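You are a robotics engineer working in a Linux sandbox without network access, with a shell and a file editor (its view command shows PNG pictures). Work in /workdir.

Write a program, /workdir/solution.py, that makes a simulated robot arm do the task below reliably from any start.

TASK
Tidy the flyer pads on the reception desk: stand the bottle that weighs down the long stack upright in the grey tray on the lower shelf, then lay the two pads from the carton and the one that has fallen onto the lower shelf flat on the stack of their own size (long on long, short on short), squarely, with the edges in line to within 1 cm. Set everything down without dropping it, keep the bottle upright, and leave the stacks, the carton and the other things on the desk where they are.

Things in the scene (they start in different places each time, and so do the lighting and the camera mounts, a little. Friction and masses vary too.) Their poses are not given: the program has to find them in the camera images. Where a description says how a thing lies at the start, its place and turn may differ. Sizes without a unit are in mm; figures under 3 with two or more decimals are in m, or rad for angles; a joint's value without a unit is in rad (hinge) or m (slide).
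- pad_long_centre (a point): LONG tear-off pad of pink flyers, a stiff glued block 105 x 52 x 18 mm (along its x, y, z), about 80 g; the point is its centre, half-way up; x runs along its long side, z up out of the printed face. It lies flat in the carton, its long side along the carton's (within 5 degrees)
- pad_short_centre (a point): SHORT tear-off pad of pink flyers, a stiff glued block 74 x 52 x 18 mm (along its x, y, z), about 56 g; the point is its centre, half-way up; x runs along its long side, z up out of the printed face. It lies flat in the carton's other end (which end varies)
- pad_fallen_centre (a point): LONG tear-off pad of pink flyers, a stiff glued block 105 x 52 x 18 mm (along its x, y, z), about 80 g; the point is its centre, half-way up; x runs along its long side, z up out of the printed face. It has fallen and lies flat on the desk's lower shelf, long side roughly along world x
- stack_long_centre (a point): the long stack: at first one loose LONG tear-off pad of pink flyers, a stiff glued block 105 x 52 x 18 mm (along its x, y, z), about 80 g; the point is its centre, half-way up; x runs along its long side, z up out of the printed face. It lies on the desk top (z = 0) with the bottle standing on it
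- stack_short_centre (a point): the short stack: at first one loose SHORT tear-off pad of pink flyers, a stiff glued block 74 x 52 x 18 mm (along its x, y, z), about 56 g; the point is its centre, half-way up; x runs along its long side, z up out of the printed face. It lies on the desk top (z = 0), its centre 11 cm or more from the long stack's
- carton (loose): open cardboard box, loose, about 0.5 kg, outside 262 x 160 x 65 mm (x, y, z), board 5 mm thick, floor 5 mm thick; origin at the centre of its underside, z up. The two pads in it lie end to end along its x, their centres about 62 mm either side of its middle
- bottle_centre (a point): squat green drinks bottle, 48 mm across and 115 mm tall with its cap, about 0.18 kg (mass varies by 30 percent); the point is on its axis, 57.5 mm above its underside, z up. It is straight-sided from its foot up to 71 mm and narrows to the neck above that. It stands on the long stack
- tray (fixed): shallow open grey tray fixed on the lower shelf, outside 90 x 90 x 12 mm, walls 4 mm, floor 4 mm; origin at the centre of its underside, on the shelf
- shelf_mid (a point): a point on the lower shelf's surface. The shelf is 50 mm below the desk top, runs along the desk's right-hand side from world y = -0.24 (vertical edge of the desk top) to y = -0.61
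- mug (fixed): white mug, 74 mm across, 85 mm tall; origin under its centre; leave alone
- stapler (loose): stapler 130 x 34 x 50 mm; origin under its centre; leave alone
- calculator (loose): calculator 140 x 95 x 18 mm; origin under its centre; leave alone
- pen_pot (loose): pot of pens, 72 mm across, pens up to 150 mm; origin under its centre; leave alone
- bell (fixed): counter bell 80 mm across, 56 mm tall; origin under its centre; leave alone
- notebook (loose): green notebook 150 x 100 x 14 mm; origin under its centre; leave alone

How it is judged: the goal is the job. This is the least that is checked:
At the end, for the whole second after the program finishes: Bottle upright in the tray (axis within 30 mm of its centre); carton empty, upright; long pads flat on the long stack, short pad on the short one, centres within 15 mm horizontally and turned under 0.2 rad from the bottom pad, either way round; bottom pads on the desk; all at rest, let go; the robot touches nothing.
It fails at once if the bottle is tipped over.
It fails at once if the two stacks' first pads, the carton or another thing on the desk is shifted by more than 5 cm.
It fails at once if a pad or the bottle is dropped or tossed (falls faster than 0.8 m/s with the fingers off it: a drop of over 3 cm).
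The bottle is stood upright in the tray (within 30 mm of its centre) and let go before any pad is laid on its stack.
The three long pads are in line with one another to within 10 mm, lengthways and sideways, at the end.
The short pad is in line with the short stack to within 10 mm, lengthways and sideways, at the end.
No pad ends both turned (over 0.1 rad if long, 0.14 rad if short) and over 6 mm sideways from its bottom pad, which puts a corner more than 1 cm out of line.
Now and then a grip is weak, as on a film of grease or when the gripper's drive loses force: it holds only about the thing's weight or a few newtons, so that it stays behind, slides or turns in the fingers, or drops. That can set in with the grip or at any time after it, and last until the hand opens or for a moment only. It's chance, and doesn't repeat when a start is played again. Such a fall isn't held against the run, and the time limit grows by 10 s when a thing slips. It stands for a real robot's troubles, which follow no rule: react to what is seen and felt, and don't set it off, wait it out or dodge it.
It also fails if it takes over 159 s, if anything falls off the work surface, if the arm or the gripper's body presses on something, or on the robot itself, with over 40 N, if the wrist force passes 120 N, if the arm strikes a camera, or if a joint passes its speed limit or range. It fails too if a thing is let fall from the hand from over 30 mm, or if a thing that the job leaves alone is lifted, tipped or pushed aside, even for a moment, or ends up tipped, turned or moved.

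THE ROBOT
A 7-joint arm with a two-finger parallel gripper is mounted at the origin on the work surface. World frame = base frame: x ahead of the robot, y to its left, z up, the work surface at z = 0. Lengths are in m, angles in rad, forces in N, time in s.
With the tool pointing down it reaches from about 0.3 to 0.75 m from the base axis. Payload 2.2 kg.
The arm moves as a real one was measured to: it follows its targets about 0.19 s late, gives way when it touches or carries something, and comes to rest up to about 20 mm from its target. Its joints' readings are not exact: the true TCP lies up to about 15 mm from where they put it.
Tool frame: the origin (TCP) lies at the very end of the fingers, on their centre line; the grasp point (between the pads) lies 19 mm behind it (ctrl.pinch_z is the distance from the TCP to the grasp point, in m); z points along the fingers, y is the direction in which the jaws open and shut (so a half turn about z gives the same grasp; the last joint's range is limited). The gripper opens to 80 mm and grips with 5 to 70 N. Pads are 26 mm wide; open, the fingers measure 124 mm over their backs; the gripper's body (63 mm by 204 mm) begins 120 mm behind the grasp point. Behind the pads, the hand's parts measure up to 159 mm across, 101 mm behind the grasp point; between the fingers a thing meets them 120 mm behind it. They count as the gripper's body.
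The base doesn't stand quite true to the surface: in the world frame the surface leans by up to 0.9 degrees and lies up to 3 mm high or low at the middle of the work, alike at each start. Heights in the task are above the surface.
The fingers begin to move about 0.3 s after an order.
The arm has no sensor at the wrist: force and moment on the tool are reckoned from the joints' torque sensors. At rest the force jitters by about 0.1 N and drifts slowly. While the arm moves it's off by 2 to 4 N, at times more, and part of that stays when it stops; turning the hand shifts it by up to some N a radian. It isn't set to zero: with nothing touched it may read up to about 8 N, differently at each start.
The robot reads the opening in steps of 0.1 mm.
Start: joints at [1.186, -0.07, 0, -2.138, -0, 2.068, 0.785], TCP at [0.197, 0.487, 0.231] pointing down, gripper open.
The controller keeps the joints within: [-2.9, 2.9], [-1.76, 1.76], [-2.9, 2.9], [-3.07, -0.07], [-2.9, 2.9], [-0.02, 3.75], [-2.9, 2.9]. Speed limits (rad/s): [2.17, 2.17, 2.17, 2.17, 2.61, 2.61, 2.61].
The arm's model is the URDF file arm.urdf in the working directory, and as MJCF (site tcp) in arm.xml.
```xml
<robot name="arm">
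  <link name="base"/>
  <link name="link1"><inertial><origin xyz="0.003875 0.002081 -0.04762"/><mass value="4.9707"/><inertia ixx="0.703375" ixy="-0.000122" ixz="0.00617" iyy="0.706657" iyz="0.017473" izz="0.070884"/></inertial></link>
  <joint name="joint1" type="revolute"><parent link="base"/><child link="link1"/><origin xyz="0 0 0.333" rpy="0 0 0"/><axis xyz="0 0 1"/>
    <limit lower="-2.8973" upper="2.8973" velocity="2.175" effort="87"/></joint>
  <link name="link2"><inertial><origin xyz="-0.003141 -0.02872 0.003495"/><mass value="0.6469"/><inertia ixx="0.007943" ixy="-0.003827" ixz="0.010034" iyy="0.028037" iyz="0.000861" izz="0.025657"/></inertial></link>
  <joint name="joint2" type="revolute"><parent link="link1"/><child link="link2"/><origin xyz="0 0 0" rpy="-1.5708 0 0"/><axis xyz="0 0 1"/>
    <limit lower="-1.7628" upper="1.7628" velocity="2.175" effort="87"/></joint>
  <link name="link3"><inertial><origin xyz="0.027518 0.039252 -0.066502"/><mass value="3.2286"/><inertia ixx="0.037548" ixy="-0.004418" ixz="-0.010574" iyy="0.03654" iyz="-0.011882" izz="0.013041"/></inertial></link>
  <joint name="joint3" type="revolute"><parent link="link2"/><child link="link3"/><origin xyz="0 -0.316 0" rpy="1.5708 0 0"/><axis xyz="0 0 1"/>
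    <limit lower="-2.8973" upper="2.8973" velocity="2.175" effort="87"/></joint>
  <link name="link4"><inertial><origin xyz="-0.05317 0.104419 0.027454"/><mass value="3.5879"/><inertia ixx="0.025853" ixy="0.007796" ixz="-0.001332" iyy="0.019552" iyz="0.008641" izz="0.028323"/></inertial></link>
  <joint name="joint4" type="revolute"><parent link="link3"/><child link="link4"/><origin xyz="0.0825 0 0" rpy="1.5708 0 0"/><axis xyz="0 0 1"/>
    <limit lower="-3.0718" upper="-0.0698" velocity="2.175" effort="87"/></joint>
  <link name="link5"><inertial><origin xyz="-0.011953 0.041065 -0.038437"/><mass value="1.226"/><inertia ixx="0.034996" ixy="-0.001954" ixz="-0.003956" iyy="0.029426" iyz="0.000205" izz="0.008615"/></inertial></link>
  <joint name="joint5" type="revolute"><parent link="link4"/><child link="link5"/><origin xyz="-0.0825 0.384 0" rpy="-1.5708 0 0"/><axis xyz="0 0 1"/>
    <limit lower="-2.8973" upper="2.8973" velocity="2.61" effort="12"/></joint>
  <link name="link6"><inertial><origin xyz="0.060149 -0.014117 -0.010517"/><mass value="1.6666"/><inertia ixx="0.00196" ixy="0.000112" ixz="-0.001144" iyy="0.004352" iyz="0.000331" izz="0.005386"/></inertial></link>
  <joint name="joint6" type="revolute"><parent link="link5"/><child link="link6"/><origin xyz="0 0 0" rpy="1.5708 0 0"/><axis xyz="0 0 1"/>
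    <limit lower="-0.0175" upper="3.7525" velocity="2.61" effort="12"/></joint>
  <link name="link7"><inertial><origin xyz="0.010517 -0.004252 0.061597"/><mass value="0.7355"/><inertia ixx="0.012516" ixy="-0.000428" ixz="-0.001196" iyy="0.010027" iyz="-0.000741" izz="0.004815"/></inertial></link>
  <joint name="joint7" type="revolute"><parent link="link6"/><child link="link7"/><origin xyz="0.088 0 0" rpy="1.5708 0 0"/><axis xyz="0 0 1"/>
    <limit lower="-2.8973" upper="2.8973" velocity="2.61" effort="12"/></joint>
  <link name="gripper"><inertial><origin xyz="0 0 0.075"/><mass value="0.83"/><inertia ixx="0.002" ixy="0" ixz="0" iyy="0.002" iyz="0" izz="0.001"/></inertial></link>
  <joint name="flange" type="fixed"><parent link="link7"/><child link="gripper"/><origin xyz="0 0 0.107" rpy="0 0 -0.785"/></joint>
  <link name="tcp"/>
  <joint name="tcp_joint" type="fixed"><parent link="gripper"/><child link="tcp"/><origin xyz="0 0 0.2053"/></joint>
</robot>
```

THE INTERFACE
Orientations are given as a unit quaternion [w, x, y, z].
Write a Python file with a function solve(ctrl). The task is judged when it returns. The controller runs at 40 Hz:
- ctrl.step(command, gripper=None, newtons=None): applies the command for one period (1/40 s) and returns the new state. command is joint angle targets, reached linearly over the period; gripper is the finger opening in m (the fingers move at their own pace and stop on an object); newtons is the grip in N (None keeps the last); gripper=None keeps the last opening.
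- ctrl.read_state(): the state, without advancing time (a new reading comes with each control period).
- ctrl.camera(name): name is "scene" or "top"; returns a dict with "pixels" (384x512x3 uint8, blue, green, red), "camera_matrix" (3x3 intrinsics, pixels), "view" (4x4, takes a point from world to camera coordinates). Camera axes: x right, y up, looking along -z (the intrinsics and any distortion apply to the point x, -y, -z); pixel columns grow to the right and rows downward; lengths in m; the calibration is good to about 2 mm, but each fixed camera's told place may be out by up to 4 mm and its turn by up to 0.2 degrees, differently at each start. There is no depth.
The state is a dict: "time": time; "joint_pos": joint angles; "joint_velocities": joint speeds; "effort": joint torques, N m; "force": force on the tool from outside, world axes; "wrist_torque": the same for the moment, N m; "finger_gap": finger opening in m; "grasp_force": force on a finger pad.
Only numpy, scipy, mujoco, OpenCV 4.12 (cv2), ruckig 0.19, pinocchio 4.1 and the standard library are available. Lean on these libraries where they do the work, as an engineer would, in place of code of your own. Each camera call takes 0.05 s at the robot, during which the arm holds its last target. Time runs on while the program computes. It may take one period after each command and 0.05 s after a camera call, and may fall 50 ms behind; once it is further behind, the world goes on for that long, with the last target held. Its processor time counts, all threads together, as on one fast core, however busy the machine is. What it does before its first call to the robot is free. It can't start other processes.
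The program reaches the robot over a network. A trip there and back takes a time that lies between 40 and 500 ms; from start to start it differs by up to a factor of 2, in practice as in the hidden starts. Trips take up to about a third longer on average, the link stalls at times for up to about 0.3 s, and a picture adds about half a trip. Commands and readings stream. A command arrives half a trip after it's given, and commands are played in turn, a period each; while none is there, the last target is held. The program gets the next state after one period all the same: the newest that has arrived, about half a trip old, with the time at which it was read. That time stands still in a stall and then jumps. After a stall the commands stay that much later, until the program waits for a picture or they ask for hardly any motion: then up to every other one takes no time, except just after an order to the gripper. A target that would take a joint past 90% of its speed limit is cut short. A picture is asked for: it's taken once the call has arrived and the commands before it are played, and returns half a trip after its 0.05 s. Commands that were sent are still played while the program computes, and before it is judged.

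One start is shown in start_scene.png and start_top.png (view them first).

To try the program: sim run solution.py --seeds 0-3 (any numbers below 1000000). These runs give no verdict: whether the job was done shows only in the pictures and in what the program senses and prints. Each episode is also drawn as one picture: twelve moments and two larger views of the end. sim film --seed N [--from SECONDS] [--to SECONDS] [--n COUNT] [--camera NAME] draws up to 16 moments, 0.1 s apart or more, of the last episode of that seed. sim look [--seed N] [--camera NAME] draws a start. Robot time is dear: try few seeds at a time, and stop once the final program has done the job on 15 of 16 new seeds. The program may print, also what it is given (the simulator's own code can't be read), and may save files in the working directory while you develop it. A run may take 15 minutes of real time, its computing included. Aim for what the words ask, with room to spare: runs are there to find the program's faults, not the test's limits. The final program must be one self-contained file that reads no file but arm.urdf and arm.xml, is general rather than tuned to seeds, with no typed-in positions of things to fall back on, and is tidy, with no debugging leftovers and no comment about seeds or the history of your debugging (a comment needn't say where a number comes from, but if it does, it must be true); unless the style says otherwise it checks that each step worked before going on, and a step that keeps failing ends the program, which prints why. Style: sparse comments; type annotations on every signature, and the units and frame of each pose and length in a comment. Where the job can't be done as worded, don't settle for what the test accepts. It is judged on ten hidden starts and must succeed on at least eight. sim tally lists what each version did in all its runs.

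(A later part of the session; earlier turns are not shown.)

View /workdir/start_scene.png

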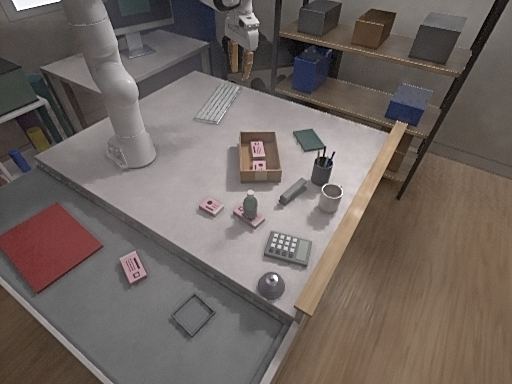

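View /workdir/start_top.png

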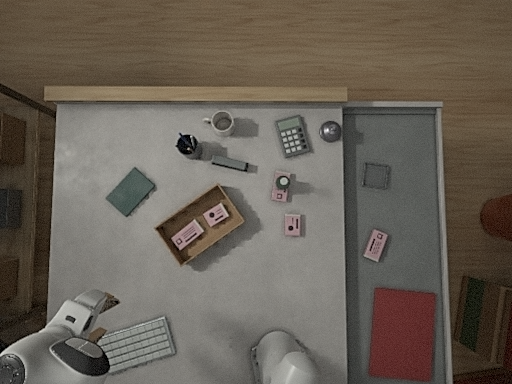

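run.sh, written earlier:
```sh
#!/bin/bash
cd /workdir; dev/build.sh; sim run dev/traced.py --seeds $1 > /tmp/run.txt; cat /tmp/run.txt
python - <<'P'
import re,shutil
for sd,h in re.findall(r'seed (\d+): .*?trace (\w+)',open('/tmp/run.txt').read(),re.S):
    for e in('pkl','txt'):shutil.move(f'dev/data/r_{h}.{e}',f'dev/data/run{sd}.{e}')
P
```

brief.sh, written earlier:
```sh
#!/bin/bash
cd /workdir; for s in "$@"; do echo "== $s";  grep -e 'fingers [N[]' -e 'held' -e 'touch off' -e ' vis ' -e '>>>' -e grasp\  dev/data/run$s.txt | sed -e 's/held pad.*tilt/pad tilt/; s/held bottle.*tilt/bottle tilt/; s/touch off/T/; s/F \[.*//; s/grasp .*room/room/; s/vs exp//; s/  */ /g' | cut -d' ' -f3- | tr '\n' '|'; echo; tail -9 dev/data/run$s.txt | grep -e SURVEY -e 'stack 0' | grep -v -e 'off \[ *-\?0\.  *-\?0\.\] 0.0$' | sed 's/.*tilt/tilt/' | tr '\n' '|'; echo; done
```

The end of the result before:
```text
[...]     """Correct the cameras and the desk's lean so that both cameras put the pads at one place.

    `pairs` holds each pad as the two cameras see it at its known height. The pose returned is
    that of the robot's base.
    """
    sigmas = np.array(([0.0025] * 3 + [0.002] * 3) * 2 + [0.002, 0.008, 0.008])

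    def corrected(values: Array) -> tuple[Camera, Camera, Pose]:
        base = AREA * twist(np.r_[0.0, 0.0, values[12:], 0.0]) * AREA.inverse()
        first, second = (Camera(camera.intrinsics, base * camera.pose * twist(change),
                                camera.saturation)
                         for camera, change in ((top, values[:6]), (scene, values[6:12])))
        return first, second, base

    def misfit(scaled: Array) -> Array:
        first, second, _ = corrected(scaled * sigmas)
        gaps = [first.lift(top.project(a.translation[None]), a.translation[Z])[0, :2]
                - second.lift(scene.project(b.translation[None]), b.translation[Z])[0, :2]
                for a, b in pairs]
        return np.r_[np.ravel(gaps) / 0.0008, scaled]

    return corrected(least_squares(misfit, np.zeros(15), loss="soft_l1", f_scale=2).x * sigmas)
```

```bash
cd /workdir && cat dev/ed.py && python - <<'E'
import sys;sys.path.insert(0,'dev');from ed import *
edit('dev/src/f_job.py',
('''    """Least distance from the fingers to the obstacle points, m; negative when they clash."""
    x, y, z = apply(tool.inverse(), obstacles).T
    outward = np.abs(y) - gap / 2
    thickness = np.interp(-z, FINGER_BACKS, FINGER_THICKNESS)
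    distance = np.max([np.abs(x) - FINGER_HALF_WIDTH, -outward, outward - thickness], axis=0)
''','''    """Least distance (m) from the jaws to the obstacle points; negative for one in or between."""
    x, y, z = apply(tool.inverse(), obstacles).T
    back = gap / 2 + np.interp(-z, FINGER_BACKS, FINGER_THICKNESS)
    distance = np.maximum(np.abs(x) - FINGER_HALF_WIDTH, np.abs(y) - back)
'''),
('''def plan_drag(pad: Pad, obstacles: Array) -> Array | None:
    """A slide (x, y in m) over free floor that leaves a hemmed-in pad with room to be gripped."""
''','''def plan_drag(pad: Pad, obstacles: Array) -> Pose | None:
    """Where to slide a hemmed-in pad, over free floor, so that there is room to grip it."""
'''),
("best = (merit, shift)","best = (merit, stages[-1])"),
('''    def drag_pad(self, pad: Pad, shift: Array) -> None:
        """Slide the pad by `shift` (x, y in m), pressing on it with shut fingers."""
        arm = self.arm
        tool = arm.handier(pad.pose * flat_pose(0, 0, 0, np.pi / 2) * POINTING_DOWN)
''','''    def drag_pad(self, pad: Pad, goal: Pose) -> None:
        """Slide the pad to `goal`, pressing on it with shut fingers."""
        arm = self.arm
        tool = arm.handier(flat_pose(*pad.pose.translation, yaw_of(pad.pose) + np.pi / 2)
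                           * POINTING_DOWN)
'''),
('''        pressing = shifted(arm.tool, z=-0.007)
        arm.move((pressing, CREEP), (shifted(pressing, *shift), SLOW))
''','''        pressing = shifted(arm.tool, z=-0.007)
        arm.move((pressing, CREEP),
                 (shifted(pressing, *(goal.translation - pad.pose.translation)), SLOW))
'''),
('''        if room < 0.002 and on_floor and (shift := plan_drag(pad, obstacles)) is not None:
            self.drag_pad(pad, shift)
            raise StepFailed("a pad had to be dragged clear before it could be gripped")
''','''        if room < 0.002 and (on_floor or floor == BOARD):
            goal = plan_drag(Pad(pad.length, levelled(pad.pose, floor + PAD_HEIGHT)), obstacles)
            if goal is not None:
                self.drag_pad(pad, goal)
                raise StepFailed("a pad had to be dragged clear before it could be gripped")
'''))
edit('dev/src/e_arm.py',
('''        for _ in range(3):
            self.work_fingers(0.0, GRIP_FORCE)
            if abs(self.gap - width) > 0.006:
                raise StepFailed(f"the fingers closed to {self.gap:.3f} m, not {width:.3f} m")
            if self.state["grasp_force"] > GRIP_FORCE / 2:
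                self.held_width, self.load = self.gap, weight
                return
            self.release(width + 0.01)
        raise StepFailed("the grip stays weak")
''','''        opening = self.gap
        for _ in range(3):
            self.work_fingers(0.0, GRIP_FORCE)
            closed_to = self.gap
            fits = width - 0.006 < closed_to < width + 0.001
            if fits and self.state["grasp_force"] > GRIP_FORCE / 2:
                self.held_width, self.load = closed_to, weight
                return
            self.release(opening)
            if not fits:
                raise StepFailed(f"the fingers closed to {closed_to:.3f} m, not {width:.3f} m")
        raise StepFailed("the grip stays weak")
'''))
E
sed -i 's/j.drag_pad(pad,j.desk.carton.rotation\[:2,1\]\*.056)/j.drag_pad(pad,shifted(pad.pose,*j.desk.carton.rotation[:2,1]*.056))/' dev/fault.py; cat dev/run.sh dev/brief.sh; dev/run.sh 13,16 2>&1 | tail -30; dev/brief.sh 13 16
```

```text
def edit(fn,*pairs):
    fn='dev/src/'+fn if '/' not in fn else fn;s=open(fn).read()
    for a,b in pairs:
        assert a in s,(fn,a);s=s.replace(a,b)
    open(fn,'w').write(s)
def between(fn,a,b,new):
    fn='dev/src/'+fn;s=open(fn).read();i=s.index(a);j=s.index(b,i) if b else len(s);open(fn,'w').write(s[:i]+new+s[j:])
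#!/bin/bash
cd /workdir; dev/build.sh; sim run dev/traced.py --seeds $1 > /tmp/run.txt; cat /tmp/run.txt
python - <<'P'
import re,shutil
for sd,h in re.findall(r'seed (\d+): .*?trace (\w+)',open('/tmp/run.txt').read(),re.S):
    for e in('pkl','txt'):shutil.move(f'dev/data/r_{h}.{e}',f'dev/data/run{sd}.{e}')
P
#!/bin/bash
cd /workdir; for s in "$@"; do echo "== $s";  grep -e 'fingers [N[]' -e 'held' -e 'touch off' -e ' vis ' -e '>>>' -e grasp\  dev/data/run$s.txt | sed -e 's/held pad.*tilt/pad tilt/; s/held bottle.*tilt/bottle tilt/; s/touch off/T/; s/F \[.*//; s/grasp .*room/room/; s/vs exp//; s/  */ /g' | cut -d' ' -f3- | tr '\n' '|'; echo; tail -9 dev/data/run$s.txt | grep -e SURVEY -e 'stack 0' | grep -v -e 'off \[ *-\?0\.  *-\?0\.\] 0.0$' | sed 's/.*tilt/tilt/' | tr '\n' '|'; echo; done
seed 13: ran (112.52 s, 2.32 s of it while the program computed)
  peaks (forces smoothed over 0.04 s; joint_speed as a share of its limit): {'wrist_N': 14.43, 'joint_speed': 0.61}
  printed:
    42 s: the thing slipped in the fingers
    The bottle stands in the tray and the pads are stacked.
    trace bf8ff7
seed 16: ran (122.97 s, 3.48 s of it while the program computed)
  peaks (forces smoothed over 0.04 s; joint_speed as a share of its limit): {'wrist_N': 13.91, 'joint_speed': 0.61}
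  printed:
    44 s: STAGED
    56 s: a pad had to be dragged clear before it could be gripped
    69 s: the fingers closed to 0.056 m, not 0.052 m
    82 s: the fingers closed to 0.056 m, not 0.052 m
    95 s: the fingers closed to 0.056 m, not 0.052 m
    108 s: the fingers closed to 0.056 m, not 0.052 m
    121 s: the fingers closed to 0.056 m, not 0.052 m
    Stopped: 7 steps have failed, the last because the fingers closed to 0.056 m, not 0.052 m
    trace 2aaa80
seed 13 drawn, picture: /workdir/pics/film_42_13.png
seed 16 drawn, picture: /workdir/pics/film_42_16.png
2 run
== 13
fingers [-0.37 -0.99]|T [0.8 0.3 2.1] |fingers [ 1.45 -0.97]|fingers [0.09 0.34]|bottle tilt 0.044 [-1.5 -0. 0.1]|T [ 1.2 -2.3 1.2] |room 8.0 gap 0.072 [ -0. -2. -14.]|T [-0.2 0.8 0.6] |>>> 42 s: the thing slipped in the fingers|room 8.0 gap 0.068 [ 0. 0. -14.]|fingers [-0.04 -0.31]|T [-0.1 0.8 0.3] |vis 0.81|pad tilt 0.000 [-2.6 1. 0. ] -0.003 score 0.62 off |T [ 0.2 -0.2 0. ] |vis 0.26|pad tilt 0.000 [ 1.6 -1. 0. ] 0.007 score 0.52 off [1. 2.5]|room 12.0 gap 0.076 [ 0. 0. -14.]|fingers [ 0.06 -0.55]|T [-0.1 -1.7 0.1] |vis 0.78|pad tilt 0.000 [ 1.2 -2.6 0. ] -0.012 score 0.71 off |T [0.4 0.9 0. ] |vis 0.24|pad tilt 0.000 [-1.1 -3.7 0. ] 0.006 score 0.68 off [2.2 1.3]|room 7.0 gap 0.076 [ -0. -5. -14.]|fingers [-0.17 -0.08]|T [-0.3 0.9 1.1] |vis 0.70|pad tilt 0.000 [-2. -1. 0.] -0.006 score 0.93 off |T [0.8 0.1 0.1] |vis 0.72|pad tilt 0.000 [-0.3 -0.1 0. ] -0.002 score 0.91 off [ 1.3 -0.1]|>>> The bottle stands in the tray and the pads are stacked.|
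tilt 0.010 tray off [-1.1 -3.3  0.1]|tilt 0.000 off [0.5 1.3] 0.0|tilt 0.000 off [2.1 0.4] -0.005|tilt 0.000 off [0.3 0.4] -0.026|
== 16
fingers [ 0.37 -0.86]|T [ 0.9 -0.7 -0.2] |fingers [ 1.9 -1.41]|fingers [-0.66 0.81]|bottle tilt 0.073 [-1.7 -2.4 -6.3]|T [ 0.8 -1.7 -2.1] |T [-0.1 0.7 1.8] |>>> 44 s: STAGED|room -14.6 gap 0.076 [ -0. 5. -14.]|>>> drag 0.07s R =|T [-0.1 0.7 1.4] |>>> 56 s: a pad had to be dragged clear before it could be gripped|room 6.9 gap 0.076 [ -0. -5. -14.]|fingers [-0.06 -0.28]|T [-1. 0.4 3.2] |>>> 69 s: the fingers closed to 0.056 m, not 0.052 m|room 8.3 gap 0.072 [ 0. 0. -14.]|fingers [-0.06 -0.21]|T [-0.1 0.4 0.8] |>>> 82 s: the fingers closed to 0.056 m, not 0.052 m|room 7.8 gap 0.072 [ -0. 2. -14.]|fingers [-0.02 -0.28]|T [-0. 0.4 0.6] |>>> 95 s: the fingers closed to 0.056 m, not 0.052 m|room 6.8 gap 0.068 [ 0. 0. -14.]|fingers [ 0.03 -0.14]|T [0.1 0.2 0.4] |>>> 108 s: the fingers closed to 0.056 m, not 0.052 m|room 5.8 gap 0.064 [ 0. 0. -14.]|fingers [-0.01 0.05]|T [-0.6 -0.2 0.3] |>>> 121 s: the fingers closed to 0.056 m, not 0.052 m|>>> Stopped: 7 steps have failed, the last because the fingers closed to 0.056 m, not 0.052 m|
```

```bash
cd /workdir && sed -n 20,140p dev/data/run16.txt | grep -v calib | cut -c1-170; sim film --seed 16 --from 56 --to 84 --n 12 --camera top
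```

```text
  23.1 pic 5 scene track [ 0.2 -0.  -0.3]
  23.8 held bottle 0.08s [ 542.9 -107.    31.4] yaw 0.001 tilt 0.073 vs exp [-1.7 -2.4 -6.3]
  23.8 route 0.03s [array([ 0.486, -0.388])]
  28.4 touch off [ 0.8 -1.7 -2.1] F [-2.6  2.7  2.5]
  29.6 fingers -> (0.074,) 0.0739 0.0
  32.5 pic 6 top track [-0.2  0.1  0.1]
  33.4 pic 7 scene track [ 0. -0.  0.]
  34.1 SURVEY 0.92s bottle [ 484.5 -390.4  -47.1] yaw -0.000 tilt 0.017 tray off [-2.4 -1.4 -1.1]
  34.1    stack 0.105 [ 535.1 -101.5   18. ] yaw -0.043 tilt 0.000 off [0. 0.] 0.0
  34.1    stack 0.074 [493.   59.3  18. ] yaw 2.539 tilt 0.000 off [0. 0.] 0.0
  34.1    loose 0.105 [456.1 230.5  23. ] yaw 1.175 tilt 0.000
  34.1    loose 0.105 [ 618.3 -328.9  -32. ] yaw -0.158 tilt 0.000
  34.1    loose 0.074 [510.  343.6  23. ] yaw 1.054 tilt 0.000
  38.4 touch off [-0.1  0.7  1.8] F [-4.2  1.5  8.3]
  43.9 fingers -> (0.066,) 0.066 0.0
  43.9 >>> 44 s: STAGED
  45.2 pic 8 top track [-0.3 -0.   0.3]
  46.0 pic 9 scene track [0. 0. 0.]
  46.7 SURVEY 2.05s bottle [ 486.5 -391.7  -47.1] yaw 0.000 tilt 0.030 tray off [-1.3 -3.5 -1.1]
  46.7    stack 0.105 [ 535.1 -101.5   18. ] yaw -0.042 tilt 0.000 off [0. 0.] 0.0
  46.7    stack 0.074 [493.   59.3  18. ] yaw 2.540 tilt 0.000 off [0. 0.] 0.0
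  46.7    loose 0.105 [416.5 255.6  23. ] yaw 1.178 tilt 0.000
  46.7    loose 0.105 [ 618.2 -328.9  -32. ] yaw -0.158 tilt 0.000
  46.7    loose 0.074 [510.  343.4  23. ] yaw 1.054 tilt 0.000
  46.7 grasp 0.01s room -14.6 gap 0.076 [ -0.   5. -14.]
  46.7 >>> drag 0.07s   R =
 0.383031 -0.923736         0
 0.923736  0.383031         0
        0         0         1
  p = 0.471464 0.255648    0.023

  50.7 touch off [-0.1  0.7  1.4] F [-5.8 -1.4  9. ]
  56.2 fingers -> (0.066,) 0.066 0.0
  56.2 >>> 56 s: a pad had to be dragged clear before it could be gripped
  57.7 pic 10 top track [-0.3  0.1  0.3]
  58.5 pic 11 scene track [-0.  0. -0.]
  59.3 SURVEY 1.34s bottle [ 486.2 -391.8  -47.2] yaw 0.000 tilt 0.031 tray off [-1.6 -3.5 -1.2]
  59.3    stack 0.105 [ 535.1 -101.5   18. ] yaw -0.042 tilt 0.000 off [0. 0.] 0.0
  59.3    stack 0.074 [493.   59.4  18. ] yaw 2.541 tilt 0.000 off [0. 0.] 0.0
  59.3    loose 0.105 [460.7 255.2  23. ] yaw 1.278 tilt 0.000
  59.3    loose 0.105 [ 618.3 -328.9  -32. ] yaw -0.158 tilt 0.000
  59.3    loose 0.074 [545.3 352.   23. ] yaw 1.158 tilt 0.000
  59.3 grasp 0.01s room 6.9 gap 0.076 [ -0.  -5. -14.]
  61.8 pic 12 scene track [ 0.2  0.2 -0.1]
  62.5 fingers [-0.06 -0.28]
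  65.3 touch off [-1.   0.4  3.2] F [-3.1 -2.   8. ]
  66.7 fingers -> (0.0, 30.0) 0.0557 29.9
  67.8 fingers -> (0.076048,) 0.0759 0.0
  68.5 >>> 69 s: the fingers closed to 0.056 m, not 0.052 m
  71.0 pic 13 top track [-0.1  0.1  0.1]
  71.9 pic 14 scene track [-0. -0. -0.]
  72.6 SURVEY 1.12s bottle [ 485.9 -391.5  -47.1] yaw 0.000 tilt 0.028 tray off [-1.8 -3.1 -1.1]
  72.6    stack 0.105 [ 535.2 -101.6   18. ] yaw -0.042 tilt 0.000 off [0. 0.] 0.0
  72.6    stack 0.074 [493.   59.4  18. ] yaw 2.542 tilt 0.000 off [0. 0.] 0.0
  72.6    loose 0.105 [466.7 255.3  23. ] yaw 1.243 tilt 0.000
  72.6    loose 0.105 [ 618.3 -328.9  -32. ] yaw -0.158 tilt 0.000
  72.6    loose 0.074 [551.5 352.3  23. ] yaw 1.189 tilt 0.000
  72.6 grasp 0.01s room 8.3 gap 0.072 [  0.   0. -14.]
  75.0 pic 15 scene track [ 0.1  0.2 -0.1]
  75.7 fingers [-0.06 -0.21]
  78.5 touch off [-0.1  0.4  0.8] F [-1.7 -3.   7.9]
  79.9 fingers -> (0.0, 30.0) 0.0561 29.6
  81.0 fingers -> (0.072016,) 0.0719 0.0
  81.7 >>> 82 s: the fingers closed to 0.056 m, not 0.052 m
  84.1 pic 16 top track [-0.1  0.1  0.1]
  85.0 pic 17 scene track [-0. -0. -0.]
  85.7 SURVEY 0.69s bottle [ 485.  -390.6  -47.1] yaw -0.000 tilt 0.018 tray off [-2.1 -1.9 -1.1]
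  85.7    stack 0.105 [ 535.1 -101.5   18. ] yaw -0.042 tilt 0.000 off [0. 0.] 0.0
  85.7    stack 0.074 [493.   59.4  18. ] yaw 2.548 tilt 0.000 off [0. 0.] 0.0
  85.7    loose 0.105 [469.9 255.   23. ] yaw 1.243 tilt 0.000
  85.7    loose 0.105 [ 618.3 -328.9  -32. ] yaw -0.158 tilt 0.000
  85.7    loose 0.074 [553.8 352.2  23. ] yaw 1.196 tilt 0.000
  85.7 grasp 0.01s room 7.8 gap 0.072 [ -0.   2. -14.]
  88.0 pic 18 scene track [ 0.1  0.2 -0.1]
  88.8 fingers [-0.02 -0.28]
  91.5 touch off [-0.   0.4  0.6] F [-3.6 -4.2  8.8]
  92.9 fingers -> (0.0, 30.0) 0.0562 29.5
  94.0 fingers -> (0.072016,) 0.0719 0.0
  94.7 >>> 95 s: the fingers closed to 0.056 m, not 0.052 m
  97.2 pic 19 top track [-0.1  0.1  0.1]
  98.0 pic 20 scene track [0. 0. 0.]
  98.7 SURVEY 0.98s bottle [ 484.8 -390.4  -47.1] yaw -0.000 tilt 0.016 tray off [-2.2 -1.6 -1.1]
  98.7    stack 0.105 [ 535.1 -101.5   18. ] yaw -0.042 tilt 0.000 off [0. 0.] 0.0
  98.7    stack 0.074 [492.9  59.4  18. ] yaw 2.543 tilt 0.000 off [0. 0.] 0.0
  98.7    loose 0.105 [471.1 255.7  23. ] yaw 1.246 tilt 0.000
  98.7    loose 0.105 [ 618.3 -328.9  -32. ] yaw -0.158 tilt 0.000
  98.7    loose 0.074 [555.2 352.   23. ] yaw 1.196 tilt 0.000
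  98.7 grasp 0.00s room 6.8 gap 0.068 [  0.   0. -14.]
 101.3 pic 21 scene track [ 0.   0.1 -0.1]
 102.0 fingers [ 0.03 -0.14]
 104.9 touch off [0.1 0.2 0.4] F [-2.4 -3.1  9.6]
 106.3 fingers -> (0.0, 30.0) 0.0562 29.5
 107.3 fingers -> (0.067984,) 0.0679 0.0
 108.0 >>> 108 s: the fingers closed to 0.056 m, not 0.052 m
 110.5 pic 22 top track [-0.1  0.1  0.1]
 111.3 pic 23 scene track [-0. -0. -0.]
 112.0 SURVEY 1.61s bottle [ 485.3 -390.7  -47. ] yaw 0.000 tilt 0.019 tray off [-1.9 -2.  -1. ]
 112.0    stack 0.105 [ 535.1 -101.5   18. ] yaw -0.043 tilt 0.000 off [0. 0.] 0.0
 112.0    stack 0.074 [493.   59.4  18. ] yaw 2.544 tilt 0.000 off [0. 0.] 0.0
 112.0    loose 0.105 [473.9 254.8  23. ] yaw 1.247 tilt 0.000
 112.0    loose 0.105 [ 618.3 -328.9  -32. ] yaw -0.158 tilt 0.000
 112.0    loose 0.074 [557.7 351.8  23. ] yaw 1.203 tilt 0.000
 112.0 grasp 0.01s room 5.8 gap 0.064 [  0.   0. -14.]
 114.6 pic 24 scene track [ 0.1  0.2 -0.1]
 115.3 fingers [-0.01  0.05]
 118.1 touch off [-0.6 -0.2  0.3] F [-4.9 -4.3  9.2]
 119.5 fingers -> (0.0, 30.0) 0.0562 29.4
 120.5 fingers -> (0.063952,) 0.064 0.0
 121.2 >>> 121 s: the fingers closed to 0.056 m, not 0.052 m
 121.2 >>> Stopped: 7 steps have failed, the last because the fingers closed to 0.056 m, not 0.052 m
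 121.2 corr [ 0.0038  0.0035  0.0067 -0.0024  0.0005 -0.0015  0.     -0.0018 -0.0005  0.0019 -0.0037 -0.0004  0.0028]
picture: /workdir/pics/part_2_16.png
```

```bash
cd /workdir && cat > /tmp/c.py <<'E'
import sys,pickle,glob,time;sys.path.insert(0,'.')
from solution import *
for f in sorted(glob.glob('dev/data/run*.pkl')):
    R=pickle.load(open(f,'rb'))
    if 'cams' not in R: continue
    K,T,s=R['cams']['top'];cam=Camera(K,Pose(T),s);out=[];c0=None
    for n,c,st in R['pics']:
        if n!='top':continue
        try:
            p=Picture(c['pixels'],cam);t=time.time();k=find_carton(p);dt=time.time()-t
            if c0 is None:c0=k
            out.append('%.0f,%.0f,%.2f'%(*(1000*(k.translation-c0.translation)[:2]),wrap_half_turn(yaw_of(k)-yaw_of(c0))))
        except StepFailed: out.append('X')
    print(f[9:],np.round(c0.translation[:2],2),' '.join(out),'%.3f'%dt)
E
python /tmp/c.py
```

```text
run1.pkl [0.6  0.23] 0,0,0.00 -0,0,-0.00 -0,0,-0.00 -0,0,-0.00 -1,1,0.01 -0,0,0.00 0.004
run10.pkl [0.54 0.36] 0,0,0.00 -0,-0,0.00 -0,-0,0.00 0,-0,-0.00 0,-0,-0.00 0.003
run11.pkl [0.53 0.18] 0,0,0.00 -2,-1,0.00 -0,-1,-0.00 -2,-1,0.00 -1,-1,0.00 -1,-1,0.01 0.003
run12.pkl [0.41 0.3 ] 0,0,0.00 -1,-0,-0.01 0,-0,-0.00 -0,-0,-0.00 -1,-0,-0.01 -0,-0,-0.00 0,-0,0.00 -0,-0,0.00 0.003
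run13.pkl [0.45 0.33] 0,0,0.00 -0,-0,-0.00 -0,-0,-0.00 0,-0,-0.00 0,-0,-0.00 -1,-1,-0.00 0.005
run14.pkl [0.59 0.34] 0,0,0.00 0,-0,-0.00 0,-0,-0.00 0,-0,-0.00 0,-0,-0.00 0,0,-0.00 0,-0,-0.00 0,-1,0.00 0,0,-0.00 0.003
run15.pkl [0.58 0.31] 0,0,0.00 -0,-1,0.01 -0,-1,0.01 0,-0,-0.00 -0,-1,0.01 0,-0,0.00 0,-0,-0.00 0,-0,-0.00 0,-0,-0.00 0.003
run16.pkl [0.48 0.29] 0,0,0.00 1,-1,0.00 1,-1,0.01 41,6,0.11 49,6,0.14 52,5,0.15 53,5,0.15 56,5,0.15 0.003
run17.pkl [0.45 0.39] 0,0,0.00 0,-0,-0.01 -0,-0,-0.00 -0,-1,-0.00 0,-0,-0.00 -0,-1,0.00 0.002
run2.pkl [0.57 0.3 ] 0,0,0.00 -0,-0,0.00 -0,-0,0.00 -0,-1,0.00 -0,-1,0.00 0.003
run3.pkl [0.51 0.24] 0,0,0.00 0,-0,0.00 0,0,0.00 -0,-0,-0.00 -0,-0,-0.00 0.003
run4.pkl [0.55 0.33] 0,0,0.00 0,0,0.00 0,-0,0.00 0,-0,0.00 0,0,0.00 0.003
run5.pkl [0.48 0.22] 0,0,0.00 1,0,0.00 1,0,0.00 2,0,0.00 2,0,-0.01 0.003
run6.pkl [0.51 0.29] 0,0,0.00 1,0,0.01 0,-0,0.01 1,0,0.01 1,0,0.01 0.004
run7.pkl [0.59 0.27] 0,0,0.00 1,-0,-0.01 0,0,-0.01 0,-0,-0.01 -0,0,-0.00 0.003
run8.pkl [0.47 0.33] 0,0,0.00 0,-0,0.00 -0,-0,-0.00 -0,-0,-0.00 -0,-0,-0.00 0.003
run9.pkl [0.47 0.44] 0,0,0.00 0,0,-0.00 0,-0,-0.00 0,-0,-0.00 -0,-1,-0.01 0.003
```

```bash
cd /workdir && python - <<'E'
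import sys;sys.path.insert(0,'dev');from ed import *
edit('dev/src/f_job.py',
("        pressing = shifted(arm.tool, z=-0.007)\n","        pressing = shifted(arm.tool, z=-0.002)  # lightly, or the carton would come along\n"),
("        self.carton, self.tray = find_carton(top), find_tray(scene)\n","        self.tray = find_tray(scene)\n"),
('''        """Find the bottle and the pads anew, in pictures that the arm is out of."""
''','''        """Find the loose things anew, in pictures that the arm is out of."""
        self.carton = find_carton(top)
'''))
E
python - <<'E'
import pickle,numpy as np
R=pickle.load(open('/workdir/dev/data/run16.pkl','rb'))
f0=np.array(R['log'][0][1]['force'])
for q,s in R['log'][::8]:
    if 37<s['time']<41.5 or 49<s['time']<54: print(round(s['time'],1),np.round(s['force']-f0,1))
E
dev/run.sh 16 2>&1 | tail -30; grep -e loose -e '>>>' dev/data/run16.txt | head -20; python /tmp/c.py | grep run16
```

```text
37.2 [-3.8  1.4  2.2]
37.4 [-3.3  1.2  1.8]
37.6 [-2.8  1.1  1.7]
37.8 [-5.3 -0.4  8.9]
38.0 [-5.2 -0.5  9. ]
38.2 [-5.2 -0.5  9.1]
38.4 [-5.3 -0.4  9.1]
38.6 [-5.2 -0.4  8.9]
38.8 [-5.1 -0.4  9. ]
39.0 [-5.4 -0.6  5.3]
39.2 [-4.8 -0.2  7. ]
39.4 [-3.7 -1.6  8.2]
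39.6 [-0.  -1.9  4.3]
39.8 [ 1.  -1.5  3.3]
40.0 [ 1.6 -0.1  2.7]
40.2 [ 1.7 -0.2  3.6]
40.4 [ 1.3 -0.6  4.3]
40.6 [ 1.7 -0.4  3.7]
40.8 [ 1.9 -0.3  3.7]
41.0 [ 1.8 -0.3  3.8]
41.2 [ 2.  -0.4  3.8]
41.4 [-0.5 -0.2  1.2]
49.2 [-3.2  1.9  0.6]
49.4 [-2.6  0.9  1.6]
49.6 [-3.2  1.4  0.5]
49.8 [-3.8  1.8  1.6]
50.0 [-6.3  0.2 10.2]
50.2 [-6.7 -0.   9.6]
50.4 [-6.8 -0.2  9.5]
50.6 [-6.7 -0.2  9.5]
50.8 [-6.8 -0.3  9.5]
51.0 [-6.8 -0.2  9.4]
51.2 [-6.7 -0.1  9.5]
51.4 [-6.5  0.2  6.5]
51.6 [-6.3  0.1  7. ]
51.8 [-7.7  0.9  7.3]
52.0 [-10.1   0.9   6.9]
52.2 [-10.9   0.8   6.8]
52.4 [-8.1  1.4  7.3]
52.6 [-9.3  1.1  7.3]
52.8 [-9.7  0.8  7.6]
53.0 [-9.3  0.6  7.3]
53.2 [-9.3  0.6  7.6]
53.4 [-9.3  0.4  7.6]
53.6 [-9.5  0.6  7.7]
53.8 [-4.6  0.8 -3.8]
seed 16: ran (107.21 s, 2.51 s of it while the program computed)
  peaks (forces smoothed over 0.04 s; joint_speed as a share of its limit): {'wrist_N': 13.97, 'joint_speed': 0.61}
  printed:
    44 s: STAGED
    The bottle stands in the tray and the pads are stacked.
    trace 2aaa80
seed 16 drawn, picture: /workdir/pics/film_43_16.png
1 run
   1.5    loose 0.105 [456.3 230.2  23. ] yaw 1.175 tilt 0.000
   1.5    loose 0.105 [ 618.2 -328.9  -32. ] yaw -0.158 tilt 0.000
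   1.5    loose 0.074 [510.  343.5  23. ] yaw 1.051 tilt 0.000
  34.2    loose 0.105 [456.3 230.3  23. ] yaw 1.175 tilt 0.000
  34.2    loose 0.105 [ 618.2 -328.9  -32. ] yaw -0.158 tilt 0.000
  34.2    loose 0.074 [510.1 343.4  23. ] yaw 1.055 tilt 0.000
  44.0 >>> 44 s: STAGED
  46.9    loose 0.105 [455.9 230.9  23. ] yaw 1.176 tilt 0.000
  46.9    loose 0.105 [ 618.3 -328.9  -32. ] yaw -0.158 tilt 0.000
  46.9    loose 0.074 [510.  343.5  23. ] yaw 1.052 tilt 0.000
  66.2    loose 0.105 [ 618.3 -328.9  -32. ] yaw -0.158 tilt 0.000
  66.2    loose 0.074 [510.1 343.4  23. ] yaw 1.056 tilt 0.000
  85.7    loose 0.074 [510.  343.5  23. ] yaw 1.057 tilt 0.000
 105.3 >>> The bottle stands in the tray and the pads are stacked.
run16.pkl [0.48 0.29] 0,0,0.00 1,-1,0.00 2,-1,0.00 0,-1,0.01 0,-1,0.00 0,-1,0.00 0.005
```

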